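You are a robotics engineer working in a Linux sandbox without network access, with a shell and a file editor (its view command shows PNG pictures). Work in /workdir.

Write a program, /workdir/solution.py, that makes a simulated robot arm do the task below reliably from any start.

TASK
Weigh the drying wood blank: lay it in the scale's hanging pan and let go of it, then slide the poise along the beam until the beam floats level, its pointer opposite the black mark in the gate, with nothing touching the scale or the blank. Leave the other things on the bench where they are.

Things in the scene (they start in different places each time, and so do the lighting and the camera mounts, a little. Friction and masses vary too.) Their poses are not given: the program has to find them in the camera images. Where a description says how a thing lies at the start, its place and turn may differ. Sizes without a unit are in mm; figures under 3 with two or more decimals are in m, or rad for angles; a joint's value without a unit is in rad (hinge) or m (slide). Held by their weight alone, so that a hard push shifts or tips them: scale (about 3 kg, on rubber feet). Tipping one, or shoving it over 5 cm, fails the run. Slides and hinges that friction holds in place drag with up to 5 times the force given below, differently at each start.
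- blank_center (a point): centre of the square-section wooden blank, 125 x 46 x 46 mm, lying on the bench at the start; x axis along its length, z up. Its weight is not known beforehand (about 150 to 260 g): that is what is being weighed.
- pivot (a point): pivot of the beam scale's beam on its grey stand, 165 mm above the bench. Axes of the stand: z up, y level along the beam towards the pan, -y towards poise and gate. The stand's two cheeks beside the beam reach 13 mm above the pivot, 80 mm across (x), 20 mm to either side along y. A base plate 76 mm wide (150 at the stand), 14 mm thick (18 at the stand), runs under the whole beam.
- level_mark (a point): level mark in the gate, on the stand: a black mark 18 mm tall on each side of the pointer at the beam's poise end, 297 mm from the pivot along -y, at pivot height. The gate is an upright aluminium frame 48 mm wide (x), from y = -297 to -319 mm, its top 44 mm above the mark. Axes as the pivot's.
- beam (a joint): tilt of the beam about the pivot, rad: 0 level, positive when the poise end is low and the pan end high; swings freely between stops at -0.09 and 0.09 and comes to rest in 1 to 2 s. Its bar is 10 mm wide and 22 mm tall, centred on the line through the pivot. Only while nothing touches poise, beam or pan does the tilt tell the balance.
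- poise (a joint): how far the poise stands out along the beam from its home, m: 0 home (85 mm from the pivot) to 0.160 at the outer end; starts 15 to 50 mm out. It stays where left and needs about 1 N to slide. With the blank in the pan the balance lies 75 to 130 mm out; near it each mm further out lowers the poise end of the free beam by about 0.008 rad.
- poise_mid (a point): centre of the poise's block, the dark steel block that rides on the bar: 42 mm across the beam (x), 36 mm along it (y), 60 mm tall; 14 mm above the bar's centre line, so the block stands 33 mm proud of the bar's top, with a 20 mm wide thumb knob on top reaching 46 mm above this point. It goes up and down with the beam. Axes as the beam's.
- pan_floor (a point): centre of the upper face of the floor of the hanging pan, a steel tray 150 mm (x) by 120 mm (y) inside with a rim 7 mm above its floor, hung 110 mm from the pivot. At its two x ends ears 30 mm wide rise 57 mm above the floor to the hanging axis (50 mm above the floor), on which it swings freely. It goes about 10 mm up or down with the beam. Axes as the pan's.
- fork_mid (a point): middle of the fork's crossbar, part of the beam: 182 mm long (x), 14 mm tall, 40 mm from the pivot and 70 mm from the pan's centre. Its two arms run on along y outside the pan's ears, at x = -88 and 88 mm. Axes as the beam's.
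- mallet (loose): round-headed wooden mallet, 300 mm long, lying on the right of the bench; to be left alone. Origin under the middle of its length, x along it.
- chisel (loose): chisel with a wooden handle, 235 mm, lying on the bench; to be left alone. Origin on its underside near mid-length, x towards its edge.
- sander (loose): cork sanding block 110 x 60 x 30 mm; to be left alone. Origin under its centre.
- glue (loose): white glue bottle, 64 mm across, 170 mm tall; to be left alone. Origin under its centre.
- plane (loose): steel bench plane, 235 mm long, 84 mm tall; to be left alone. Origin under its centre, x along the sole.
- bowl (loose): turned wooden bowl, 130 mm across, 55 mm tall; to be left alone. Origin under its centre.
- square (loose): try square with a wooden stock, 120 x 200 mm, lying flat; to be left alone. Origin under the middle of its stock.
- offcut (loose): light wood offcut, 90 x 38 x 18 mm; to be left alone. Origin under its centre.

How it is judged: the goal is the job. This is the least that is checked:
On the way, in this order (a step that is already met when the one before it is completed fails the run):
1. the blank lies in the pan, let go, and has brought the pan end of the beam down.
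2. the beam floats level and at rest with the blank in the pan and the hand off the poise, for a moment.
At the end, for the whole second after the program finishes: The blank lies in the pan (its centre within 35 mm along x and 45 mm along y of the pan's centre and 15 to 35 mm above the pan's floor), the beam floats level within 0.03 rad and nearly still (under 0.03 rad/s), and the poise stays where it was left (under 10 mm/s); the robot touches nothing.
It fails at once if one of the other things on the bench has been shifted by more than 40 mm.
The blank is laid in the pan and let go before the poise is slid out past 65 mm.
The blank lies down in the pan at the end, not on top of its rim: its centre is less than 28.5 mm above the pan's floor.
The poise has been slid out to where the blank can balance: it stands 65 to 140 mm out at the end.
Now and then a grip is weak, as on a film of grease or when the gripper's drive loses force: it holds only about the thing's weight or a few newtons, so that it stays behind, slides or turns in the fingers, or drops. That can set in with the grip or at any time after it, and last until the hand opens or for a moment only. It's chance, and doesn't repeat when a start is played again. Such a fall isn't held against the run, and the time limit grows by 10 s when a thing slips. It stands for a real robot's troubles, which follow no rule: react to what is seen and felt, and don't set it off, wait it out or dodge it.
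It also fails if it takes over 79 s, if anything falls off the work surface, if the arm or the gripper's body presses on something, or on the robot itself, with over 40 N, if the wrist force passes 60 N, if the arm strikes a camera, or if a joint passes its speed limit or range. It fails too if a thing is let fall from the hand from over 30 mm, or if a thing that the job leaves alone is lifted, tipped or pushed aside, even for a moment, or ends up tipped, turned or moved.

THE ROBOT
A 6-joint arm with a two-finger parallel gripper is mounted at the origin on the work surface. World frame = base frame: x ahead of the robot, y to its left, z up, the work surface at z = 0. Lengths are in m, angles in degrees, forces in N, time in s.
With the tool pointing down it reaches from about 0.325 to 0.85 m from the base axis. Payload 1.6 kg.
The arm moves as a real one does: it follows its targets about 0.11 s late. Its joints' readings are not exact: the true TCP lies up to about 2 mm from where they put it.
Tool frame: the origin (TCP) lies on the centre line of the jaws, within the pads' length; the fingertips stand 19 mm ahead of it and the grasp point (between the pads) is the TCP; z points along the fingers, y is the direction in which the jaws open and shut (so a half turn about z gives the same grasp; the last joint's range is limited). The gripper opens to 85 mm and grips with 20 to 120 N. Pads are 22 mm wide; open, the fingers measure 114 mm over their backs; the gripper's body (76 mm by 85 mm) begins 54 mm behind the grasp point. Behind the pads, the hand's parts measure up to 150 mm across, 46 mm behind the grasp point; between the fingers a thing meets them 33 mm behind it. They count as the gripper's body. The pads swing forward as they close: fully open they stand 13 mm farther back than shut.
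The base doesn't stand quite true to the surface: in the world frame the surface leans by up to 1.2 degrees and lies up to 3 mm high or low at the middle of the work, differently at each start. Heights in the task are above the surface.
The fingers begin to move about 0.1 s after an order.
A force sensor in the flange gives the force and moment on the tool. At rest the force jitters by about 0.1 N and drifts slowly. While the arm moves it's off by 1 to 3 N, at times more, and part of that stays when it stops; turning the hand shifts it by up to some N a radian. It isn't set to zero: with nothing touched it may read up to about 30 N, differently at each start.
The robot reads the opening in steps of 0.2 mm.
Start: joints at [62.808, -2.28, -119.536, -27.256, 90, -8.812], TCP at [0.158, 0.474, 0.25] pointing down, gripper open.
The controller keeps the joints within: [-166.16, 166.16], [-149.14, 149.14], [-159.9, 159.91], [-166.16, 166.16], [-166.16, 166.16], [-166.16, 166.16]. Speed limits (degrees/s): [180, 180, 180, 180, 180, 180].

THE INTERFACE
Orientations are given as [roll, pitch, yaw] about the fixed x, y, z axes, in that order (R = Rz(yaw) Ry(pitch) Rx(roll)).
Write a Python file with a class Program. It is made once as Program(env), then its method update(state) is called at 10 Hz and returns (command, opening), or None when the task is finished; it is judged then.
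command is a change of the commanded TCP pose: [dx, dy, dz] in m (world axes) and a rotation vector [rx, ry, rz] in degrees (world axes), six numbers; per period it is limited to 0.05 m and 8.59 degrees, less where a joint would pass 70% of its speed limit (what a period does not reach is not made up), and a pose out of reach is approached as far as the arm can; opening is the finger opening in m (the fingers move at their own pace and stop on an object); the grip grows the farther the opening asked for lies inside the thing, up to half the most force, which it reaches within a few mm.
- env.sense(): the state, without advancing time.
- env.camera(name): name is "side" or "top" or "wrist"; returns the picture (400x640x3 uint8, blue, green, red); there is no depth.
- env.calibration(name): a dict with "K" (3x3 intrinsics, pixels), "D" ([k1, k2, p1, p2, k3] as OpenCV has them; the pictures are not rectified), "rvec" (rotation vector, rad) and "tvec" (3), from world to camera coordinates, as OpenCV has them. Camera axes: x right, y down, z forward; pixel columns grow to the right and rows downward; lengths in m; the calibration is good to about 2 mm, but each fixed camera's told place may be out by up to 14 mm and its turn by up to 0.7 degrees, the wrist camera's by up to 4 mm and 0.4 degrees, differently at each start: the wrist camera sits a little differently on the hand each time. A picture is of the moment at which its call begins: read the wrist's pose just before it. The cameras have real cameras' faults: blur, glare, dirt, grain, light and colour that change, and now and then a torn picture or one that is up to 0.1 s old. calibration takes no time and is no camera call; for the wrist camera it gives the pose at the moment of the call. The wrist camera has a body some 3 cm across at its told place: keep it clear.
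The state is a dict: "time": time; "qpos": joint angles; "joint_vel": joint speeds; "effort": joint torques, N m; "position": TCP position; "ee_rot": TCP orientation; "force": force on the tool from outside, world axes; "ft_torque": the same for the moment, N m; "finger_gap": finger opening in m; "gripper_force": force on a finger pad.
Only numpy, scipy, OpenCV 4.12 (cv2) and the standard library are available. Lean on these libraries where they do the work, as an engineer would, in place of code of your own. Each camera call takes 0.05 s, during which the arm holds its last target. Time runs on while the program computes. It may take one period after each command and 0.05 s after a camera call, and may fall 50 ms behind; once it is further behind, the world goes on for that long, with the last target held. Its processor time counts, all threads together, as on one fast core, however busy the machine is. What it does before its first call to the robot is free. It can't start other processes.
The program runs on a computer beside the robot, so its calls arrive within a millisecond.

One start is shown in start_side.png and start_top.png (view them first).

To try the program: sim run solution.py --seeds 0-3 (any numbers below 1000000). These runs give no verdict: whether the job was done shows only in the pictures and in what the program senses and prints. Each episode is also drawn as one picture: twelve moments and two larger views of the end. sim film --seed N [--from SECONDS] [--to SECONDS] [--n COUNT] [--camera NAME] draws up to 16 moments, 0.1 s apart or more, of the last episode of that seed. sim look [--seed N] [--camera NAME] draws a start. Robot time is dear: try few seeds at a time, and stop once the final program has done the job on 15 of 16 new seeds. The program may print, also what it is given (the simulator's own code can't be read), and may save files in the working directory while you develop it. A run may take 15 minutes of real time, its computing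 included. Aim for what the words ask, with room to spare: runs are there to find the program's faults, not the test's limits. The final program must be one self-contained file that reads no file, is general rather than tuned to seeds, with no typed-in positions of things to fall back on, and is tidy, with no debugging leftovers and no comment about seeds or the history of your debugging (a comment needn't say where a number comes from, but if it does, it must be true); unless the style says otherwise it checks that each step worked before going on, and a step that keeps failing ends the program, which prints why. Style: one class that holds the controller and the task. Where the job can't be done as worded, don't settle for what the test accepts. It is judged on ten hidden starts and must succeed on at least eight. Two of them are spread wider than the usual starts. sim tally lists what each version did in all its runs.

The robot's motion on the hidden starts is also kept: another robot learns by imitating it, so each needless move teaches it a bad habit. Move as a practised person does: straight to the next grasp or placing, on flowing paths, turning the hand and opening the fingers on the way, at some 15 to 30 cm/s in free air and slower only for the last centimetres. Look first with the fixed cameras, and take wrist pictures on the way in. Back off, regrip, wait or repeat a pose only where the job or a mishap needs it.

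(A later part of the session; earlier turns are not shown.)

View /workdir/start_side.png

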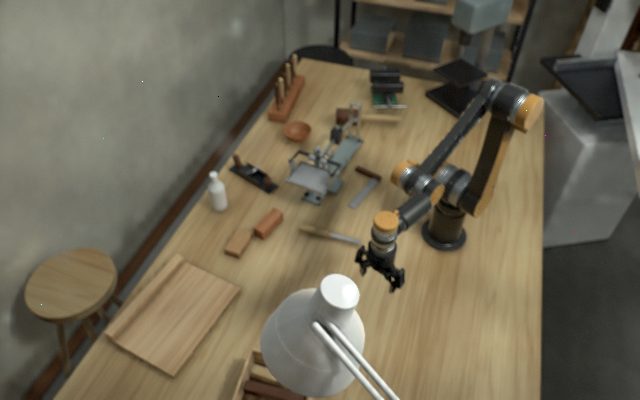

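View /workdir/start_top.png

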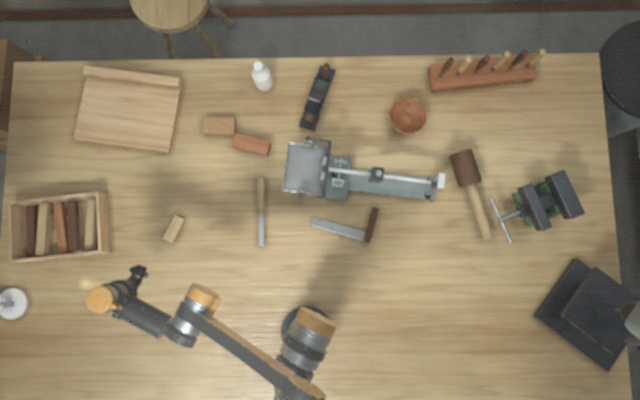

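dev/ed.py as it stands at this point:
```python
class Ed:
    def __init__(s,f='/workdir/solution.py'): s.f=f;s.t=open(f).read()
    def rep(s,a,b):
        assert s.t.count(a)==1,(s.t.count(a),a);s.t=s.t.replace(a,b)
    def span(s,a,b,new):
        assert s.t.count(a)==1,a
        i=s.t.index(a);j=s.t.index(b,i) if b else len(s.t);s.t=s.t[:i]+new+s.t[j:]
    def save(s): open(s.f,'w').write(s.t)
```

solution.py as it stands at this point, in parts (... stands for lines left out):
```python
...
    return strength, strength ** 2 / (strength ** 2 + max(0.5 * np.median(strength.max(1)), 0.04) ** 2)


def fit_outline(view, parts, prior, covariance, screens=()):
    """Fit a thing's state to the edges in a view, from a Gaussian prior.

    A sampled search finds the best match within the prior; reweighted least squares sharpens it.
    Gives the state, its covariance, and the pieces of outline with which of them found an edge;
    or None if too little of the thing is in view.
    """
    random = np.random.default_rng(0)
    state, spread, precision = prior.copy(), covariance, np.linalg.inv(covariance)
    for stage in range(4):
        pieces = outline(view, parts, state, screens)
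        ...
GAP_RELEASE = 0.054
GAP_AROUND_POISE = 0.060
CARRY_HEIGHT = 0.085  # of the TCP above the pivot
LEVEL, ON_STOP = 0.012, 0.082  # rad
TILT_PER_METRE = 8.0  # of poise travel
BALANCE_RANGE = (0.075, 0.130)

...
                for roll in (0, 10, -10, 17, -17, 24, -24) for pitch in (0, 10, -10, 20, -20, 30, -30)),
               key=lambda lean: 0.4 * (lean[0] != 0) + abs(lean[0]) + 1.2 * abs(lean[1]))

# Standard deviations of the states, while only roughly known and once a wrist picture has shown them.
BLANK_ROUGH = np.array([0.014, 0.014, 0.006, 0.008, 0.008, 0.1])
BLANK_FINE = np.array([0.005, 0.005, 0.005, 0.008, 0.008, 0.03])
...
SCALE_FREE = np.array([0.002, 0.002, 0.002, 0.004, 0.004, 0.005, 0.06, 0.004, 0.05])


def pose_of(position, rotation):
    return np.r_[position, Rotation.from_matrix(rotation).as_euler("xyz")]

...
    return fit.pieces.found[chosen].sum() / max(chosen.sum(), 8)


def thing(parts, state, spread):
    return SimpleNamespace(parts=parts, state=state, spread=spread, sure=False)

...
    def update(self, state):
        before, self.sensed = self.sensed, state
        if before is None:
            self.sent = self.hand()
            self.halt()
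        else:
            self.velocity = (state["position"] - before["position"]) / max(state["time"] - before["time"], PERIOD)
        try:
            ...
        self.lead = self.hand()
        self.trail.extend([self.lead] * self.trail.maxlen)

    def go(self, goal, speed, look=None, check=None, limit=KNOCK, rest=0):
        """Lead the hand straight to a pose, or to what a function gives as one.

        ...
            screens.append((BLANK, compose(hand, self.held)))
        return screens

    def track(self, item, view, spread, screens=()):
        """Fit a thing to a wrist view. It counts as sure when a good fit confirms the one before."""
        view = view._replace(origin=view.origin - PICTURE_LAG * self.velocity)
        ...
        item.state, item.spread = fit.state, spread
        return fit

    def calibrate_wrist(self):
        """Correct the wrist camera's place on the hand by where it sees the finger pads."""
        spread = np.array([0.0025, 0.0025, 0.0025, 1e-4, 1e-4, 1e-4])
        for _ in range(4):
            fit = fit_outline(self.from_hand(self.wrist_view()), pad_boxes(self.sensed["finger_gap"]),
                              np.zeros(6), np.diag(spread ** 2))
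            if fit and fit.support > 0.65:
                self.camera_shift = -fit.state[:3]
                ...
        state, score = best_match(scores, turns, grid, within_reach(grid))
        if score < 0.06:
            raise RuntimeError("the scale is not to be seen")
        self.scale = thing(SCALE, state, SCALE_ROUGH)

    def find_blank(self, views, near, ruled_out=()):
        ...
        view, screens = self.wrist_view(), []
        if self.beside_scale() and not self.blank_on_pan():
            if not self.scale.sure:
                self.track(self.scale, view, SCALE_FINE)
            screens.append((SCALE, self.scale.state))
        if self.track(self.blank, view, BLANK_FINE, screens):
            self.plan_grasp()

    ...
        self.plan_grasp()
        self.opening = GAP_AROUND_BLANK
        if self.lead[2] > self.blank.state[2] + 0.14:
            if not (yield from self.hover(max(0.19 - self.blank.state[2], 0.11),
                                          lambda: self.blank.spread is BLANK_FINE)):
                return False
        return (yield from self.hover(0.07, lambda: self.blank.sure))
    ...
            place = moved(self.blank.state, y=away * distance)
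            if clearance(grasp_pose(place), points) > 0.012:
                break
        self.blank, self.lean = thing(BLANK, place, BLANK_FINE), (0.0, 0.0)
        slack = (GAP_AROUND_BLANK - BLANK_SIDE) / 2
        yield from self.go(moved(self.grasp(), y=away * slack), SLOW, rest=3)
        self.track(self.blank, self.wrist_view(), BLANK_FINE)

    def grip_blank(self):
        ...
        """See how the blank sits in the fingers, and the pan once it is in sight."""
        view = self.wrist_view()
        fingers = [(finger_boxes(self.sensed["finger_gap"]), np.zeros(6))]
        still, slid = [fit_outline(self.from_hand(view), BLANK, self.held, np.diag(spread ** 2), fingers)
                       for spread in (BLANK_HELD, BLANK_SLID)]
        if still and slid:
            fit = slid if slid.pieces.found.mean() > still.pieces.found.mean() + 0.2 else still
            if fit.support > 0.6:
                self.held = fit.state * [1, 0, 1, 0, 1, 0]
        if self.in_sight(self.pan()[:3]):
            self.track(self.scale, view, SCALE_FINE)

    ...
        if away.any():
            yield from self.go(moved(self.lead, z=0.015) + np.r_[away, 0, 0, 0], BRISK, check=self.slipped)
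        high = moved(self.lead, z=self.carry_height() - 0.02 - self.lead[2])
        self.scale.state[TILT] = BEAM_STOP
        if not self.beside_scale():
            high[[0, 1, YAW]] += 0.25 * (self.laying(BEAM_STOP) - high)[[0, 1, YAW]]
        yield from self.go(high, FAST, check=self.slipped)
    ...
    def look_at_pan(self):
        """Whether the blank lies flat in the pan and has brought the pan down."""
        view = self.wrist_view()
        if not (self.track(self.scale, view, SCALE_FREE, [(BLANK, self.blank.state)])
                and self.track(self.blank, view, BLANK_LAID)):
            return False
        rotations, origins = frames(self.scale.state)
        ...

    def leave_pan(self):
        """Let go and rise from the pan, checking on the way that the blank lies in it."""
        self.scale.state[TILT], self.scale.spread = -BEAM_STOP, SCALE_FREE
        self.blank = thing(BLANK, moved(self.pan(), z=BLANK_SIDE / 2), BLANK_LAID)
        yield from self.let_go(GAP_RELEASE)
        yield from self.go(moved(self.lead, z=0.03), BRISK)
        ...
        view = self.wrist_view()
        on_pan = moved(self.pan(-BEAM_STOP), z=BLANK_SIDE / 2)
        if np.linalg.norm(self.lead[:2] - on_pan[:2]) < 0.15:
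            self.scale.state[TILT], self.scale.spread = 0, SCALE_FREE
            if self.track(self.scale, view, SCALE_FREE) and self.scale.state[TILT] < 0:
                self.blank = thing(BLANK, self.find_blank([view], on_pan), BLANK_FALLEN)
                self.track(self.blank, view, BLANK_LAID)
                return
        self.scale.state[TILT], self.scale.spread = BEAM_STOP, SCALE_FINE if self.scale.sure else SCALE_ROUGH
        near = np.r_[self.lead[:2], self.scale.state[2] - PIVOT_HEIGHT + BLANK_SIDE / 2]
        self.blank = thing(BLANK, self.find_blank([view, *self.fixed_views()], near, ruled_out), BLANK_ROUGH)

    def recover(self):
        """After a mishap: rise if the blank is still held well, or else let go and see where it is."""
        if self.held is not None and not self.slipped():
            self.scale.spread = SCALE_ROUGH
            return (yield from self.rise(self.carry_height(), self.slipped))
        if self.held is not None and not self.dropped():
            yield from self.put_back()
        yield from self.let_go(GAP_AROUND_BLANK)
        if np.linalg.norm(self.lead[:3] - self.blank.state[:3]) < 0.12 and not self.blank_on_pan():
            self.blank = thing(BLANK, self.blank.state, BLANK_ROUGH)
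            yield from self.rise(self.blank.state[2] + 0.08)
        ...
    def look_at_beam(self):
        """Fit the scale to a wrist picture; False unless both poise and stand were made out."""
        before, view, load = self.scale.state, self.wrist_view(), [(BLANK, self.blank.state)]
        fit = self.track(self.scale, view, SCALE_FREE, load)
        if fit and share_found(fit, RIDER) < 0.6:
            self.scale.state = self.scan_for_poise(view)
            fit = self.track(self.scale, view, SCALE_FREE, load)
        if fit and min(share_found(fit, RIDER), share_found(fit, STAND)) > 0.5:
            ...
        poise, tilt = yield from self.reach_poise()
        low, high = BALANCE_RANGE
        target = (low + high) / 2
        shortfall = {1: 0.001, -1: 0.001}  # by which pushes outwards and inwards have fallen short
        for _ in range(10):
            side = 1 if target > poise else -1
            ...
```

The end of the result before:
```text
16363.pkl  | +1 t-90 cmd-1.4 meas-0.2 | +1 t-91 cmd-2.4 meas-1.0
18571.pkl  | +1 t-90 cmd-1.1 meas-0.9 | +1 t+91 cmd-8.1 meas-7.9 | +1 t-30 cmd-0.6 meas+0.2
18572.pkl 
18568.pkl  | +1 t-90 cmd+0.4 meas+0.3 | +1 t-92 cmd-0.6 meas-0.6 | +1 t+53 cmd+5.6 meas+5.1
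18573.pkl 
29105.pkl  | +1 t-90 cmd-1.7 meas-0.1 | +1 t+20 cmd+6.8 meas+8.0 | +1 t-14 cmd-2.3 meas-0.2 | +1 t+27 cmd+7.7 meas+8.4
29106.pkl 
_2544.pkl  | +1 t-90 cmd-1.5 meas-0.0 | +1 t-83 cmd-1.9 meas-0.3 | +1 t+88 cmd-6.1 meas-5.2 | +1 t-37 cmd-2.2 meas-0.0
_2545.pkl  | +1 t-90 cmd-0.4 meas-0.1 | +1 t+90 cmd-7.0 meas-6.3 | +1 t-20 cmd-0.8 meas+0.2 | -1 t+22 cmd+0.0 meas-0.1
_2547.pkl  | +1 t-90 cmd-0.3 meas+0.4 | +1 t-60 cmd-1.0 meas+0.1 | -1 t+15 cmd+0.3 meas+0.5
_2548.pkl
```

```bash
cd /workdir; python3 - <<'E'
import sys,re;sys.path.insert(0,'dev')
from ed import Ed
e=Ed()
e.span("# Standard deviations of the states","def pose_of",'''# Standard deviations of a state about its last estimate: a narrow search, then a wide one.
BLANK_LYING = ([0.005, 0.005, 0.004, 0.006, 0.006, 0.03], [0.014, 0.014, 0.005, 0.006, 0.006, 0.1])
BLANK_HELD = ([0.0015, 0.001, 0.0015, 0.005, 0.01, 0.015], [0.005, 0.001, 0.008, 0.005, 0.25, 0.015])
BLANK_IN_PAN = ([0.005, 0.006, 0.005, 0.08, 0.03, 0.04], [0.012, 0.012, 0.01, 0.2, 0.1, 0.15])
SCALE_EMPTY = ([0.004, 0.004, 0.003, 0.004, 0.004, 0.012, 0.003, 0.008, 0.01],
               [0.014, 0.014, 0.005, 0.008, 0.008, 0.04, 0.003, 0.01, 0.01])
SCALE_LOADED = ([0.002, 0.002, 0.002, 0.004, 0.004, 0.006, 0.06, 0.004, 0.05],
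                [0.008, 0.008, 0.005, 0.008, 0.008, 0.02, 0.06, 0.008, 0.15])


''')
e.span("def thing(parts","class Program",'''def thing(parts, state):
    return SimpleNamespace(parts=parts, state=state, seen=False, sure=False)


''')
e.rep("def fit_outline(view, parts, prior, covariance, screens=()):","def fit_outline(view, parts, prior, deviations, screens=()):")
e.rep("    random = np.random.default_rng(0)\n","    random, covariance = np.random.default_rng(0), np.diag(np.square(deviations))\n")
e.rep("Gives the state, its covariance, and the pieces of outline with which of them found an edge;\n    or None if too little of the thing is in view.","Gives the state, the pieces of outline with which of them found an edge, and as support the\n    share of the silhouette that did; or None if too little of the thing is in view.")
e.span("    def track(","    def calibrate_wrist",'''    def track(self, item, view, searches, screens=()):
        """Fit a thing to a wrist view. It counts as sure when a good fit confirms the one before."""
        view, best = view._replace(origin=view.origin - PICTURE_LAG * self.velocity), None
        for deviations in searches:
            fit = fit_outline(view, item.parts, item.state, deviations, [*self.screens(), *screens])
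            if fit and fit.support > (best.support + 0.03 if best else 0.6):
                best = fit
            if best and best.support > 0.78:
                break
        item.sure = False
        if best:
            change = np.abs(best.state - item.state)
            item.sure = item.seen and best.support > 0.68 and change[:3].max() < 0.005 and change[YAW] < 0.03
            item.state, item.seen = best.state, True
        return best

''')
e.rep("        spread = np.array([0.0025, 0.0025, 0.0025, 1e-4, 1e-4, 1e-4])\n","")
e.rep("np.zeros(6), np.diag(spread ** 2))","np.zeros(6), [0.0025] * 3 + [1e-4] * 3)")
e.rep("thing(SCALE, state, SCALE_ROUGH)","thing(SCALE, state)")
e.t=e.t.replace("view, SCALE_FINE)","view, SCALE_EMPTY)").replace("SCALE_FREE, [","SCALE_LOADED, [").replace("SCALE_FREE, load","SCALE_LOADED, load").replace("view, SCALE_FREE)","view, SCALE_LOADED)")
e.rep("view, BLANK_FINE, screens","view, BLANK_IN_PAN if self.blank_on_pan() else BLANK_LYING, screens")
e.rep('''            if not (yield from self.hover(max(0.19 - self.blank.state[2], 0.11),
                                          lambda: self.blank.spread is BLANK_FINE)):''','''            if not (yield from self.hover(max(0.19 - self.blank.state[2], 0.11), lambda: self.blank.seen)):''')
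e.rep("thing(BLANK, place, BLANK_FINE)","thing(BLANK, place)")
e.rep("self.wrist_view(), BLANK_FINE)","self.wrist_view(), BLANK_LYING)")
e.rep('''self.held, np.diag(spread ** 2), fingers)
                       for spread in (BLANK_HELD, BLANK_SLID)]''','''self.held, deviations, fingers)
                       for deviations in BLANK_HELD]''')
e.t=e.t.replace("view, BLANK_LAID)","view, BLANK_IN_PAN)")
e.rep("self.scale.state[TILT], self.scale.spread = -BEAM_STOP, SCALE_FREE","self.scale.state[TILT] = -BEAM_STOP")
e.rep("z=BLANK_SIDE / 2), BLANK_LAID)","z=BLANK_SIDE / 2))")
e.rep("self.scale.state[TILT], self.scale.spread = 0, SCALE_FREE","self.scale.state[TILT] = 0")
e.rep(", BLANK_FALLEN)",")")
e.rep("self.scale.state[TILT], self.scale.spread = BEAM_STOP, SCALE_FINE if self.scale.sure else SCALE_ROUGH","self.scale.state[TILT] = BEAM_STOP")
e.t=e.t.replace(", BLANK_ROUGH)",")")
e.rep("            self.scale.spread = SCALE_ROUGH\n","")
e.rep("self.scale.state[TILT] = BEAM_STOP\n        if not self.beside","self.scale.state[TILT:] = BEAM_STOP, self.scale.state[POISE], 0\n        if not self.beside")
e.rep("LEVEL, ON_STOP = 0.012","LEVEL, ON_STOP = 0.014")
e.rep('''    def go(self''','''    def true_up(self):
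        """With the hand at rest, count the coming commands from where it really is."""
        self.halt()
        self.sent = self.lead

    def go(self''')
e.rep('''            self.sent = self.hand()
            self.halt()
''','''            self.true_up()
''')
e.span("        shortfall = {1:",None,'''        shortfall = {1: 0.0005, -1: 0.0005}  # by which pushes outwards and inwards fall short
        for push in range(10):
            side = 1 if target > poise else -1
            try:
                yield from self.slide_poise(poise, tilt, target + side * shortfall[side], side)
                poise, tilt = yield from self.read_beam()
            except InterruptedError as reason:
                print("Mishap:", reason)
                yield from self.rise(self.carry_height() + 0.02)
                poise, tilt = yield from self.reach_poise()
                continue
            print(f"Poise {1000 * poise:.1f} mm out, beam tilt {tilt:+.3f} rad.")
            if abs(tilt) < LEVEL:
                return
            self.true_up()
            if push:
                shortfall[side] += np.clip(0.7 * side * (target - poise), -0.002, 0.002)
            target = poise - tilt / TILT_PER_METRE
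            if abs(tilt) > ON_STOP:
                low, high = (target, max(high, target)) if tilt < 0 else (min(low, target), target)
                target = (low + high) / 2
            target = np.clip(target, 0.067, 0.138)
        raise RuntimeError("the beam won't float level")
''')
e.rep("TILT_PER_METRE = 8.0","TILT_PER_METRE = 8.3")
e.save()
E
grep -n "spread\|_FINE\|_ROUGH\|_FREE" solution.py | tail -8; sim run dev/rec.py --seeds 23; sim run dev/rec.py --seeds 2;  sim run dev/rec.py --seeds 5-8
```

```text
232:    state, spread, precision = prior.copy(), covariance, np.linalg.inv(covariance)
244:        reach = np.clip(3 * np.sqrt(((jacobian @ spread) * jacobian).sum(1).max()), 5, 90)
253:                trials = change + random.standard_normal((600, len(state))) @ np.linalg.cholesky(spread).T
259:                change, spread = best[:5].mean(0), np.cov(best.T) + 0.1 * spread
260:            spread = 4 * spread + 0.01 * covariance
262:            spread = 1e-3 * spread
seed 23: ran (21.7 s, 0.65 s of it while the program computed)
  peaks (forces smoothed over 0.04 s; joint_speed as a share of its limit): {'wrist_N': 5.65, 'joint_speed': 0.51}
  printed:
    /workdir/data/r1799218821_15289.pkl
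    Poise 99.4 mm out, beam tilt +0.015 rad.
    Poise 97.5 mm out, beam tilt +0.005 rad.
    end 20.4
seed 23 drawn, picture: /workdir/pics/film_39_23.png
1 run
seed 2: ran (20.12 s, 0.57 s of it while the program computed)
  peaks (forces smoothed over 0.04 s; joint_speed as a share of its limit): {'wrist_N': 4.76, 'joint_speed': 0.25}
  printed:
    /workdir/data/r1799218856_18016.pkl
    Poise 99.9 mm out, beam tilt -0.053 rad.
    Poise 105.9 mm out, beam tilt +0.008 rad.
    end 18.8
seed 2 drawn, picture: /workdir/pics/film_40_2.png
1 run
seed 5: ran (22.12 s, 0.77 s of it while the program computed)
  peaks (forces smoothed over 0.04 s; joint_speed as a share of its limit): {'wrist_N': 5.29, 'joint_speed': 0.28}
  printed:
    /workdir/data/r1799218891_21014.pkl
    Poise 100.4 mm out, beam tilt -0.089 rad.
    Poise 119.7 mm out, beam tilt +0.078 rad.
    Poise 110.2 mm out, beam tilt -0.001 rad.
    end 20.8
seed 6: ran (21.03 s, 0.78 s of it while the program computed)
  peaks (forces smoothed over 0.04 s; joint_speed as a share of its limit): {'wrist_N': 4.84, 'joint_speed': 0.26}
  printed:
    /workdir/data/r1799218891_21015.pkl
    Poise 100.7 mm out, beam tilt +0.089 rad.
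    Poise 80.7 mm out, beam tilt +0.034 rad.
    Poise 78.4 mm out, beam tilt +0.013 rad.
    end 19.7
seed 7: ran (20.47 s, 0.67 s of it while the program computed)
  peaks (forces smoothed over 0.04 s; joint_speed as a share of its limit): {'wrist_N': 4.66, 'joint_speed': 0.21}
  printed:
    /workdir/data/r1799218891_21016.pkl
    Poise 99.0 mm out, beam tilt +0.055 rad.
    Poise 91.8 mm out, beam tilt +0.008 rad.
    end 19.2
seed 8: ran (22.34 s, 0.79 s of it while the program computed)
  peaks (forces smoothed over 0.04 s; joint_speed as a share of its limit): {'wrist_N': 4.31, 'joint_speed': 0.28}
  printed:
    /workdir/data/r1799218891_21018.pkl
    Poise 99.8 mm out, beam tilt +0.088 rad.
    Poise 81.2 mm out, beam tilt -0.049 rad.
    Poise 87.4 mm out, beam tilt +0.003 rad.
    end 21.0
seed 5 drawn, picture: /workdir/pics/film_44_5.png
seed 6 drawn, picture: /workdir/pics/film_44_6.png
seed 7 drawn, picture: /workdir/pics/film_44_7.png
seed 8 drawn, picture: /workdir/pics/film_44_8.png
4 run
```

View /workdir/pics/film_39_23.png

```bash
cd /workdir; python3 dev/show.py 21016 f | grep -v look_at_load.*blank | cut -c1-170;  python3 dev/show.py 15289 t 2.5 10.5 | cut -c1-150
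```

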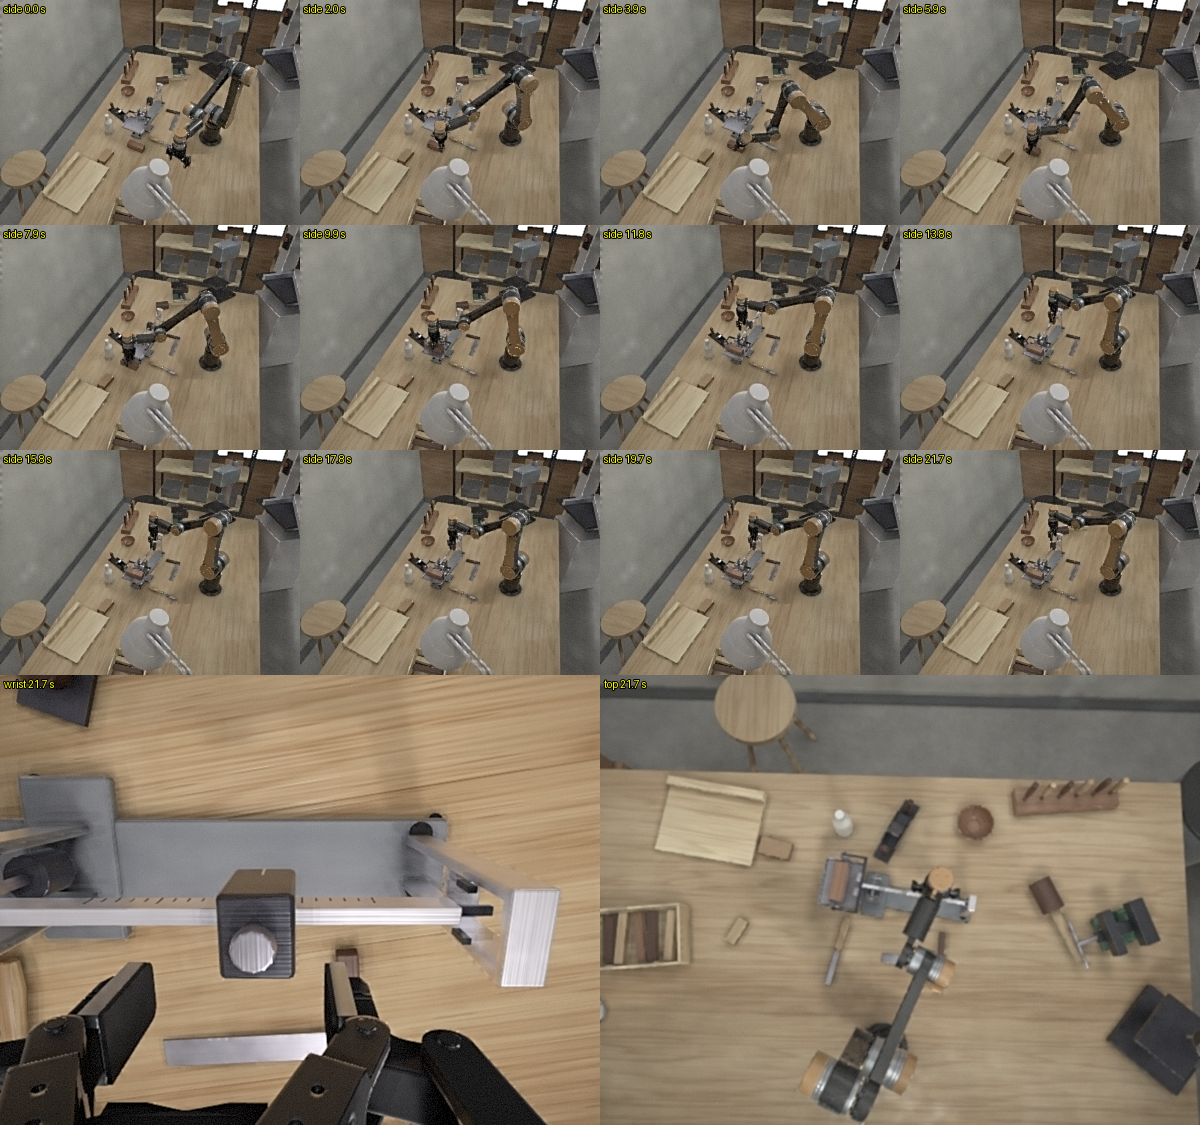

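```text
   0.00 calibrate_wrist pads [ 0.6 -0.7  1.5  0.   0.   0. ] n=47 0.71
   1.50 reach_blank.hover.go.look_at_blank blank [445.  452.   22.9   1.    0.3 863.5] n=34 0.76
   1.50 reach_blank.hover.go.look_at_blank blank [444.7 452.6  23.9   0.4  -0.3 876.8] n=33 0.83
   1.85 reach_blank.hover.go.look_at_blank blank [443.5 455.4  25.3   0.   -0.3 878.3] n=34 0.52
   1.85 reach_blank.hover.go.look_at_blank blank [443.  455.5  27.    0.1  -0.3 874.2] n=34 0.52
   2.00 reach_blank.hover.look_at_blank blank [442.6 454.9  24.7  -0.1  -0.2 886.5] n=33 0.88
   2.15 reach_blank.hover.go.look_at_blank blank [442.  454.3  24.6  -0.1  -0.2 889.7] n=24 0.88
   2.50 reach_blank.hover.go.look_at_blank blank [442.1 452.4  26.6   1.5  -0.3 900.8] n=38 0.96
   2.85 reach_blank.hover.look_at_blank blank [442.5 452.3  28.8   3.   -0.3 901.4] n=45 1.00
   6.25 lay_blank.go.look_at_load scale [ 596.1  -96.3  164.3    0.2   -0.2 -135.7   90.2   33.    -1.1] n=115 0.67
   6.25 lay_blank.go.look_at_load scale [ 596.   -96.2  164.2    0.6   -2.3 -133.2   90.2   33.    -0.8] n=115 0.72
   6.76 lay_blank.look_at_load scale [ 597.9  -95.8  164.     0.9   -2.6 -126.2   90.2   33.     0.1] n=134 0.59
   6.76 lay_blank.look_at_load scale [ 599.   -96.4  165.9    0.6   -7.  -106.6   90.3   33.    -2.6] n=135 0.73
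   6.97 lay_blank.go.look_at_load scale [599.6 -97.4 167.5   1.5  -7.6 -98.7  90.5  33.   -0. ] n=146 0.84
   8.92 leave_pan.look_at_pan scale [ 600.1  -98.8  164.7    1.6   -6.5  -96.8 -109.4   33.   -32.6] n=185 0.82
   8.92 leave_pan.look_at_pan blank [613.3  15.7 123.9 -36.5  -1.7 -95.9] n=38 1.00
   9.67 balance.reach_poise.go.look.look_at_beam scale [598.  -95.9 165.    2.1  -7.1 -95.7 -81.8  24.6 -33.5] n=303 0.87
   9.82 balance.reach_poise.look_at_beam scale [597.4 -96.1 165.    2.9  -8.  -95.8 -79.3  25.2 -23.7] n=278 0.92
   12.47 balance.read_beam.look_at_beam scale [594.6 -98.4 163.9   5.4  -7.5 -93.4 -11.6  99.4 -23.7] n=284 0.88
   12.62 balance.read_beam.look_at_beam scale [594.8 -98.8 163.7   6.7  -6.9 -94.3  26.   98.8 -23.7] n=278 0.88
   12.77 balance.read_beam.look_at_beam scale [595.1 -98.7 164.    7.3  -8.5 -94.9  54.7  98.8 -23.7] n=276 0.86
   12.92 balance.read_beam.look_at_beam scale [595.2 -98.5 163.8   6.3  -8.3 -95.3  71.3  99.  -23.7] n=275 0.86
   13.07 balance.read_beam.look_at_beam scale [595.3 -98.5 163.8   6.1  -8.  -95.4  78.1  99.  -23.7] n=276 0.87
   13.22 balance.read_beam.look_at_beam scale [595.3 -98.5 163.8   6.   -8.1 -95.4  78.4  99.1 -23.7] n=276 0.86
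   13.37 balance.read_beam.look_at_beam scale [595.2 -98.5 163.8   6.   -8.6 -95.1  74.2  99.1 -23.7] n=275 0.86
   13.52 balance.read_beam.look_at_beam scale [595.  -98.5 163.8   6.5  -9.2 -94.7  68.1  99.  -23.7] n=277 0.88
   13.67 balance.read_beam.look_at_beam scale [595.3 -98.5 164.    6.6  -7.3 -95.   62.8  99.  -23.7] n=279 0.88
   13.82 balance.read_beam.look_at_beam scale [595.2 -98.5 164.    6.9  -7.8 -94.8  58.3  99.  -23.7] n=277 0.86
   13.97 balance.read_beam.look_at_beam scale [595.1 -98.6 164.    6.9  -8.3 -94.9  54.9  98.9 -23.7] n=277 0.85
   14.12 balance.read_beam.look_at_beam scale [595.1 -98.6 164.    7.   -8.8 -94.9  53.6  98.9 -23.7] n=275 0.86
   14.27 balance.read_beam.look_at_beam scale [595.1 -98.6 164.    6.8  -8.9 -94.9  53.5  99.  -23.7] n=275 0.86
   14.42 balance.read_beam.look_at_beam scale [595.1 -98.6 164.    6.9  -8.7 -94.8  54.   99.  -23.7] n=275 0.86
   14.57 balance.read_beam.look_at_beam scale [595.1 -98.6 164.    7.   -8.6 -94.8  55.   99.  -23.7] n=276 0.86
   14.72 balance.read_beam.look_at_beam scale [595.2 -98.6 164.    6.9  -8.  -94.9  55.9  99.  -23.7] n=278 0.86
   16.37 balance.read_beam.look_at_beam scale [594.7 -99.4 163.3   9.2  -8.3 -94.4  19.9  92.  -23.7] n=283 0.88
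   16.52 balance.read_beam.look_at_beam scale [594.6 -99.4 163.6   8.9  -8.6 -94.2   8.8  91.8 -23.7] n=287 0.89
   16.67 balance.read_beam.look_at_beam scale [594.5 -99.6 163.4   8.8  -7.8 -94.4   2.9  91.6 -23.7] n=283 0.90
   16.82 balance.read_beam.look_at_beam scale [594.6 -99.7 163.2   8.6  -7.4 -94.8   0.1  91.5 -23.7] n=285 0.89
   16.97 balance.read_beam.look_at_beam scale [594.5 -99.7 163.2   8.5  -7.7 -94.6   0.5  91.5 -23.7] n=285 0.89
   17.12 balance.read_beam.look_at_beam scale [594.5 -99.7 163.3   8.8  -8.  -94.5   1.2  91.5 -23.7] n=284 0.90
   17.27 balance.read_beam.look_at_beam scale [594.5 -99.6 163.5   8.9  -8.3 -94.3   3.   91.7 -23.7] n=286 0.90
   17.42 balance.read_beam.look_at_beam scale [594.6 -99.5 163.7   8.8  -8.  -94.4   6.   91.7 -23.7] n=284 0.90
   17.57 balance.read_beam.look_at_beam scale [594.5 -99.6 163.6   8.8  -8.3 -94.4   7.1  91.7 -23.7] n=284 0.89
   17.72 balance.read_beam.look_at_beam scale [594.6 -99.6 163.6   9.   -8.  -94.5   8.   91.7 -23.7] n=285 0.89
   17.87 balance.read_beam.look_at_beam scale [594.6 -99.5 163.7   8.9  -7.9 -94.4   8.8  91.8 -23.7] n=284 0.88
   18.02 balance.read_beam.look_at_beam scale [594.6 -99.5 163.6   8.7  -7.9 -94.4   8.7  91.8 -23.7] n=284 0.89
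   18.17 balance.read_beam.look_at_beam scale [594.6 -99.5 163.7   8.9  -7.9 -94.4   8.5  91.8 -23.7] n=284 0.89
   18.32 balance.read_beam.look_at_beam scale [594.6 -99.5 163.6   8.9  -8.  -94.4   8.1  91.8 -23.7] n=284 0.89
2.64 [501.3 325.  188.2] [ -3.1 -10.8 -21.7] [-22.  -8. -11.] [-2.4 -4.3  2. ] 63.9/64 0N reach_blank.hover.go 0ms
2.74 [504.  320.4 180.4] [-11.9 -11.2 -25.8] [-21. -11. -11.] [-1.3 -4.2  3.3] 63.9/64 0N reach_blank.hover.go 0ms
2.84 [499.7 314.5 167.2] [-13.7 -10.3 -24.4] [-20. -15. -10.] [-2.6 -5.8  2.6] 63.9/64 0N reach_blank.hover.go 36ms
2.99 [492.3 309.5 153.6] [-12.3 -10.3 -22.5] [-20. -19. -10.] [-2.5 -3.9  2.6] 63.9/64 0N reach_blank.hover.go 1ms
3.09 [488.2 304.8 145. ] [-13.9 -10.7 -25.4] [-19. -23. -10.] [-1.7 -5.2  3.7] 63.9/64 0N reach_blank.hover.go 0ms
3.19 [482.3 300.  133.3] [-13.9 -11.1 -25.5] [-18. -26. -10.] [-3.8 -5.1  3.2] 63.9/64 0N reach_blank.hover.go 34ms
3.34 [475.2 294.7 120.3] [ -8.9 -10.7 -23.6] [-17. -29.  -9.] [-2.4 -3.6  4.6] 63.9/64 0N grip_blank.go 51ms
3.49 [470.  289.1 108.5] [ -2.3  -9.8 -22.5] [-17. -30.  -9.] [-2.3 -4.2  4.2] 63.9/64 0N grip_blank.go 0ms
3.59 [468.1 285.5  98.8] [  4.6 -10.6 -22.8] [-17. -30.  -9.] [-4.2 -5.8  3.5] 63.9/64 0N grip_blank.go 0ms
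3.69 [468.4 281.9  88. ] [  9.3 -11.4 -22.1] [-17. -30. -10.] [-5.4 -4.7  2.6] 63.9/64 0N grip_blank.go 1ms
3.79 [471.8 277.   77.5] [ 10.2 -10.2 -20.1] [-17. -30. -10.] [-4.2 -4.9  2.3] 63.9/64 0N grip_blank.go 0ms
3.89 [476.8 271.7  67.9] [  8.6  -7.8 -17.2] [-17. -30. -10.] [-3.5 -5.4  3.2] 63.9/64 0N grip_blank.go 0ms
3.99 [481.3 267.4  59.5] [  6.8  -5.9 -14. ] [-17. -30. -10.] [-3.7 -5.7  2.5] 63.9/64 0N grip_blank.go 0ms
4.09 [484.7 264.5  52.5] [  5.9  -5.2 -12.2] [-17. -30. -10.] [-4.2 -4.9  3.6] 63.9/64 0N grip_blank.go 0ms
4.19 [487.5 262.2  46.8] [ 4.9 -4.5 -9.9] [-17. -30. -10.] [-3.6 -4.7  3. ] 63.9/64 0N grip_blank.go 1ms
4.29 [489.9 260.2  41.6] [ 3.4 -3.2 -6.5] [-17. -30. -10.] [-4.  -5.4  2. ] 63.9/64 0N grip_blank.go 0ms
4.39 [491.6 258.7  38. ] [ 2.1 -0.5 -2.7] [-17. -29. -10.] [-3.8 -5.3  2.6] 63.9/64 0N grip_blank.draw_blank_clear.go 4ms
4.49 [492.5 258.2  36.1] [ 1.8  2.3 -0.6] [-16. -28. -10.] [-3.7 -5.   2.4] 63.9/64 0N grip_blank.draw_blank_clear.go 0ms
4.59 [492.7 259.   34.8] [2.5 4.8 1. ] [-15. -26. -10.] [-3.2 -5.4  3.5] 63.9/64 0N grip_blank.draw_blank_clear.go 0ms
4.69 [493.3 261.3  34.7] [2.9 6.1 1.4] [-14. -24. -10.] [-4.3 -5.7  3.2] 63.9/64 0N grip_blank.draw_blank_clear.go 0ms
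4.79 [494.4 264.5  35.2] [2.9 6.3 1.2] [-13. -23. -10.] [-2.9 -5.3  2.1] 63.9/64 0N grip_blank.draw_blank_clear.go 0ms
4.89 [495.4 267.8  35.7] [2.8 6.3 1.1] [-12. -21. -10.] [-4.3 -6.1  2.4] 63.9/64 0N grip_blank.draw_blank_clear.go 1ms
4.99 [496.4 271.3  36. ] [2.8 6.4 1.1] [-11. -19. -10.] [-3.  -5.2  1.7] 63.9/64 0N grip_blank.draw_blank_clear.go 1ms
5.09 [497.3 274.7  36.3] [2.8 6.4 1.1] [ -9. -17. -10.] [-3.9 -5.1  2. ] 63.9/64 0N grip_blank.draw_blank_clear.go 0ms
5.19 [498.4 278.1  36.7] [2.7 6.4 1. ] [ -8. -15. -10.] [-2.8 -6.2  1.2] 63.9/64 0N grip_blank.draw_blank_clear.go 0ms
5.29 [499.4 281.5  37.1] [2.7 6.4 0.9] [ -7. -13. -10.] [-3.9 -6.   2.4] 63.9/64 0N grip_blank.draw_blank_clear.go 1ms
5.39 [500.4 285.   37.5] [2.7 6.4 0.9] [ -6. -11. -10.] [-3.5 -6.4  1.1] 63.9/64 0N grip_blank.draw_blank_clear.go 0ms
5.49 [501.3 288.4  37.7] [2.7 6.4 0.9] [ -5.  -9. -10.] [-3.4 -6.5  1.6] 63.9/64 0N grip_blank.draw_blank_clear.go 0ms
5.59 [502.3 291.8  38. ] [2.7 6.4 1. ] [ -4.  -8. -10.] [-3.5 -6.3  1.3] 63.9/64 0N grip_blank.draw_blank_clear.go 0ms
5.69 [503.2 295.3  38.3] [2.7 6.4 1. ] [ -3.  -6. -10.] [-3.6 -6.4  1.4] 63.9/64 0N grip_blank.draw_blank_clear.go 0ms
5.79 [504.2 298.7  38.6] [2.7 6.4 1. ] [ -2.  -4. -10.] [-3.3 -5.9  1.1] 63.9/64 0N grip_blank.draw_blank_clear.go 0ms
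5.89 [505.2 302.   39. ] [2.7 6.6 1. ] [ -1.  -2. -10.] [-4.  -6.4  0.9] 63.9/64 0N grip_blank.draw_blank_clear.go 0ms
5.99 [506.4 305.   39.3] [2.2 5.9 0.9] [ -0.  -1. -10.] [-3.1 -6.4  1.7] 63.9/64 0N grip_blank.draw_blank_clear.go 0ms
6.09 [507.4 308.1  39.7] [1.5 3.9 0.6] [  0.  -0. -10.] [-3.3 -7.   1.2] 63.9/64 0N grip_blank.draw_blank_clear.go 0ms
6.19 [508.  310.6  40. ] [0.9 1.4 0.3] [  0.  -0. -10.] [-3.1 -6.5  0.3] 63.9/64 0N grip_blank.draw_blank_clear.go 0ms
6.29 [508.2 312.   40.3] [ 1.9 -1.6 -1. ] [  0.  -0. -10.] [-3.  -5.5  0.1] 63.9/64 0N grip_blank.go 20ms
6.44 [508.4 312.4  40.5] [ 4.3 -5.1 -3. ] [  0.  -0. -10.] [-3.2 -5.9  0.4] 63.9/64 0N grip_blank.go 0ms
6.54 [509.8 311.2  40.7] [ 5.4 -7.1 -5.1] [  0.   0. -11.] [-3.6 -5.7  0. ] 63.9/64 0N grip_blank.go 1ms
6.64 [512.  308.5  39.2] [ 4.5 -5.9 -4.5] [  0.   0. -11.] [-3.8 -4.9  0.5] 63.9/64 0N grip_blank.go 0ms
6.74 [514.4 305.2  37.1] [ 2.1 -2.7 -2.4] [  0.   0. -11.] [-2.6 -5.3  0.1] 63.9/36 0N grip_blank.set_fingers 0ms
6.84 [515.6 303.5  35.8] [ 0.9 -1.  -1.1] [  0.   0. -11.] [-3.4 -5.3 -0.4] 63.9/36 0N grip_blank.set_fingers 0ms
6.94 [515.9 303.2  35.5] [ 0.6 -0.7 -0.8] [  0.   0. -11.] [-3.4 -5.5 -0.4] 50.9/36 0N grip_blank.set_fingers 0ms
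7.04 [516.4 303.8  35.9] [ 0.1 -1.3 -1.2] [  0.   0. -11.] [-2.5 -4.6 -1.7] 45.0/36 63N grip_blank.set_fingers 0ms
7.14 [516.4 303.7  35.9] [ 0.1 -1.2  3.8] [  0.   0. -11.] [-3.1 -5.3  1.1] 45.0/36 63N lift_blank.go 0ms
7.24 [516.2 303.6  35.8] [ 0.3 -1.1 13.8] [  0.   0. -11.] [-2.6 -5.2 -0.4] 45.0/36 63N lift_blank.go 0ms
7.34 [515.6 303.   39.4] [ 0.9 -0.6 29.6] [  0.   0. -11.] [-3.1 -6.  -3. ] 45.0/36 63N lift_blank.go 0ms
7.44 [515.4 303.   50.1] [ 1.1 -0.5 42.5] [  0.   0. -11.] [-3.1 -5.2 -3.8] 45.0/36 63N lift_blank.go 0ms
7.54 [514.9 302.8  67.7] [ 1.5 -0.4 52.8] [  0.   0. -11.] [-2.8 -4.7 -4.7] 45.0/36 63N lift_blank.go 0ms
7.64 [515.2 302.9  91. ] [ 1.3 -0.5 57.4] [  0.   0. -11.] [-1.1 -5.7 -3. ] 45.0/36 63N lift_blank.go 0ms
7.74 [515.5 303.  118. ] [ 0.9 -0.7 58.2] [  0.   0. -11.] [-3.3 -5.7 -2.9] 45.0/36 63N lift_blank.go 0ms
7.84 [515.7 303.1 145.8] [ 0.8 -0.8 58.2] [  0.   0. -11.] [-2.8 -6.  -3.4] 45.0/36 63N lift_blank.go 0ms
7.94 [515.7 303.1 173.7] [ 1.6 -9.2 50.2] [  0.  -0. -11.] [-3.5 -5.4 -2.4] 45.0/36 63N lay_blank.go 0ms
8.04 [515.6 302.6 200.6] [  3.3 -25.3  34.7] [  0.   0. -11.] [-2.  -4.9 -3. ] 45.0/36 63N lay_blank.go 29ms
8.19 [515.6 294.6 223.9] [  5.8 -42.2  14.4] [ -0.   0. -10.] [-5.6  1.1 -2.2] 45.0/36 63N lay_blank.go 1ms
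8.29 [518.2 279.1 234.1] [  5.6 -51.6   6.8] [ -0.   0. -10.] [-3.4 -3.4 -0.6] 45.0/36 63N lay_blank.go 1ms
8.39 [521.1 256.1 239.3] [  5.2 -53.2   3.8] [ -0.   0. -10.] [-3.3 -5.3 -2.1] 45.0/36 63N lay_blank.go 91ms
8.60 [523.5 226.  242.1] [  5.4 -47.3   2.7] [ -0.   0. -10.] [-5.4  1.7 -2.4] 45.0/36 63N lay_blank.go 0ms
8.70 [525.5 206.2 243.6] [  5.2 -43.4  -3. ] [ -0.   1. -10.] [-3.1 -4.7 -2.5] 45.0/36 63N lay_blank.go 0ms
8.80 [528.6 182.7 244.6] [  3.9 -27.9  -7.8] [ -1.   0. -10.] [-2.5 -6.8 -1.4] 45.0/36 63N lay_blank.go 79ms
9.00 [530.4 162.7 240.6] [  3.1  -8.  -12.4] [-1.  0. -9.] [-2.5 -4.7 -2.3] 45.0/36 63N lay_blank.go 78ms
9.20 [532.4 155.9 237.4] [  2.1  -1.6 -17.3] [-1.  0. -9.] [-2.7 -5.1 -0.4] 45.0/36 63N lay_blank.go 51ms
9.35 [533.  155.5 228.3] [  1.8  -2.  -21.5] [-1.  0. -9.] [-3.2 -5.  -0.4] 45.0/36 63N lay_blank.go 0ms
9.45 [534.  155.2 220.4] [  1.   -2.4 -26.7] [-1.  0. -8.] [-1.8 -5.5 -0.8] 45.0/36 63N lay_blank.go 0ms
9.55 [534.2 154.5 207.9] [  1.   -2.3 -24.7] [-1.  0. -8.] [-2.5 -5.1 -1.9] 45.0/36 63N lay_blank.go 0ms
9.65 [534.3 153.7 195.1] [  1.1  -1.7 -19.6] [-1.  0. -8.] [-3.5 -5.3 -2.1] 45.0/36 63N lay_blank.go 0ms
9.75 [534.4 153.1 184.5] [  1.   -1.1 -14. ] [-1.  0. -8.] [-2.3 -4.9 -1.3] 45.0/36 63N lay_blank.go 1ms
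9.85 [534.6 152.8 176.8] [  0.9  -0.8 -11.2] [-1.  0. -8.] [-2.6 -5.3 -2. ] 45.0/36 63N lay_blank.go 0ms
9.95 [534.8 152.7 171.4] [  0.7  -0.7 -10.8] [-1.  0. -8.] [-3.1 -4.9 -1.8] 45.0/36 63N lay_blank.go 0ms
10.05 [534.9 152.7 166.4] [  0.7  -0.7 -10.8] [-1.  0. -8.] [-2.5 -5.8 -1.6] 45.0/36 63N lay_blank.go 0ms
10.15 [535.3 152.7 161.8] [ 0.3 -0.7 -9.5] [-1.  0. -8.] [-2.3 -4.8 -0.1] 45.0/36 63N lay_blank.go 0ms
10.25 [535.1 152.7 156.9] [ 0.6 -0.7 -6.2] [-1.  0. -8.] [-1.9 -5.5 -0.6] 45.0/36 63N lay_blank.go 1ms
10.35 [535.  152.7 153.3] [ 0.7 -0.7 -2.6] [-1.  0. -8.] [-2.6 -6.1 -1.4] 45.0/54 63N leave_pan.let_go.set_fingers 0ms
10.45 [535.  152.7 151.6] [ 0.7 -0.7 -0.9] [-1.  0. -8.] [-2.6 -4.8 -1.5] 45.0/54 63N leave_pan.let_go.set_fingers 0ms
```

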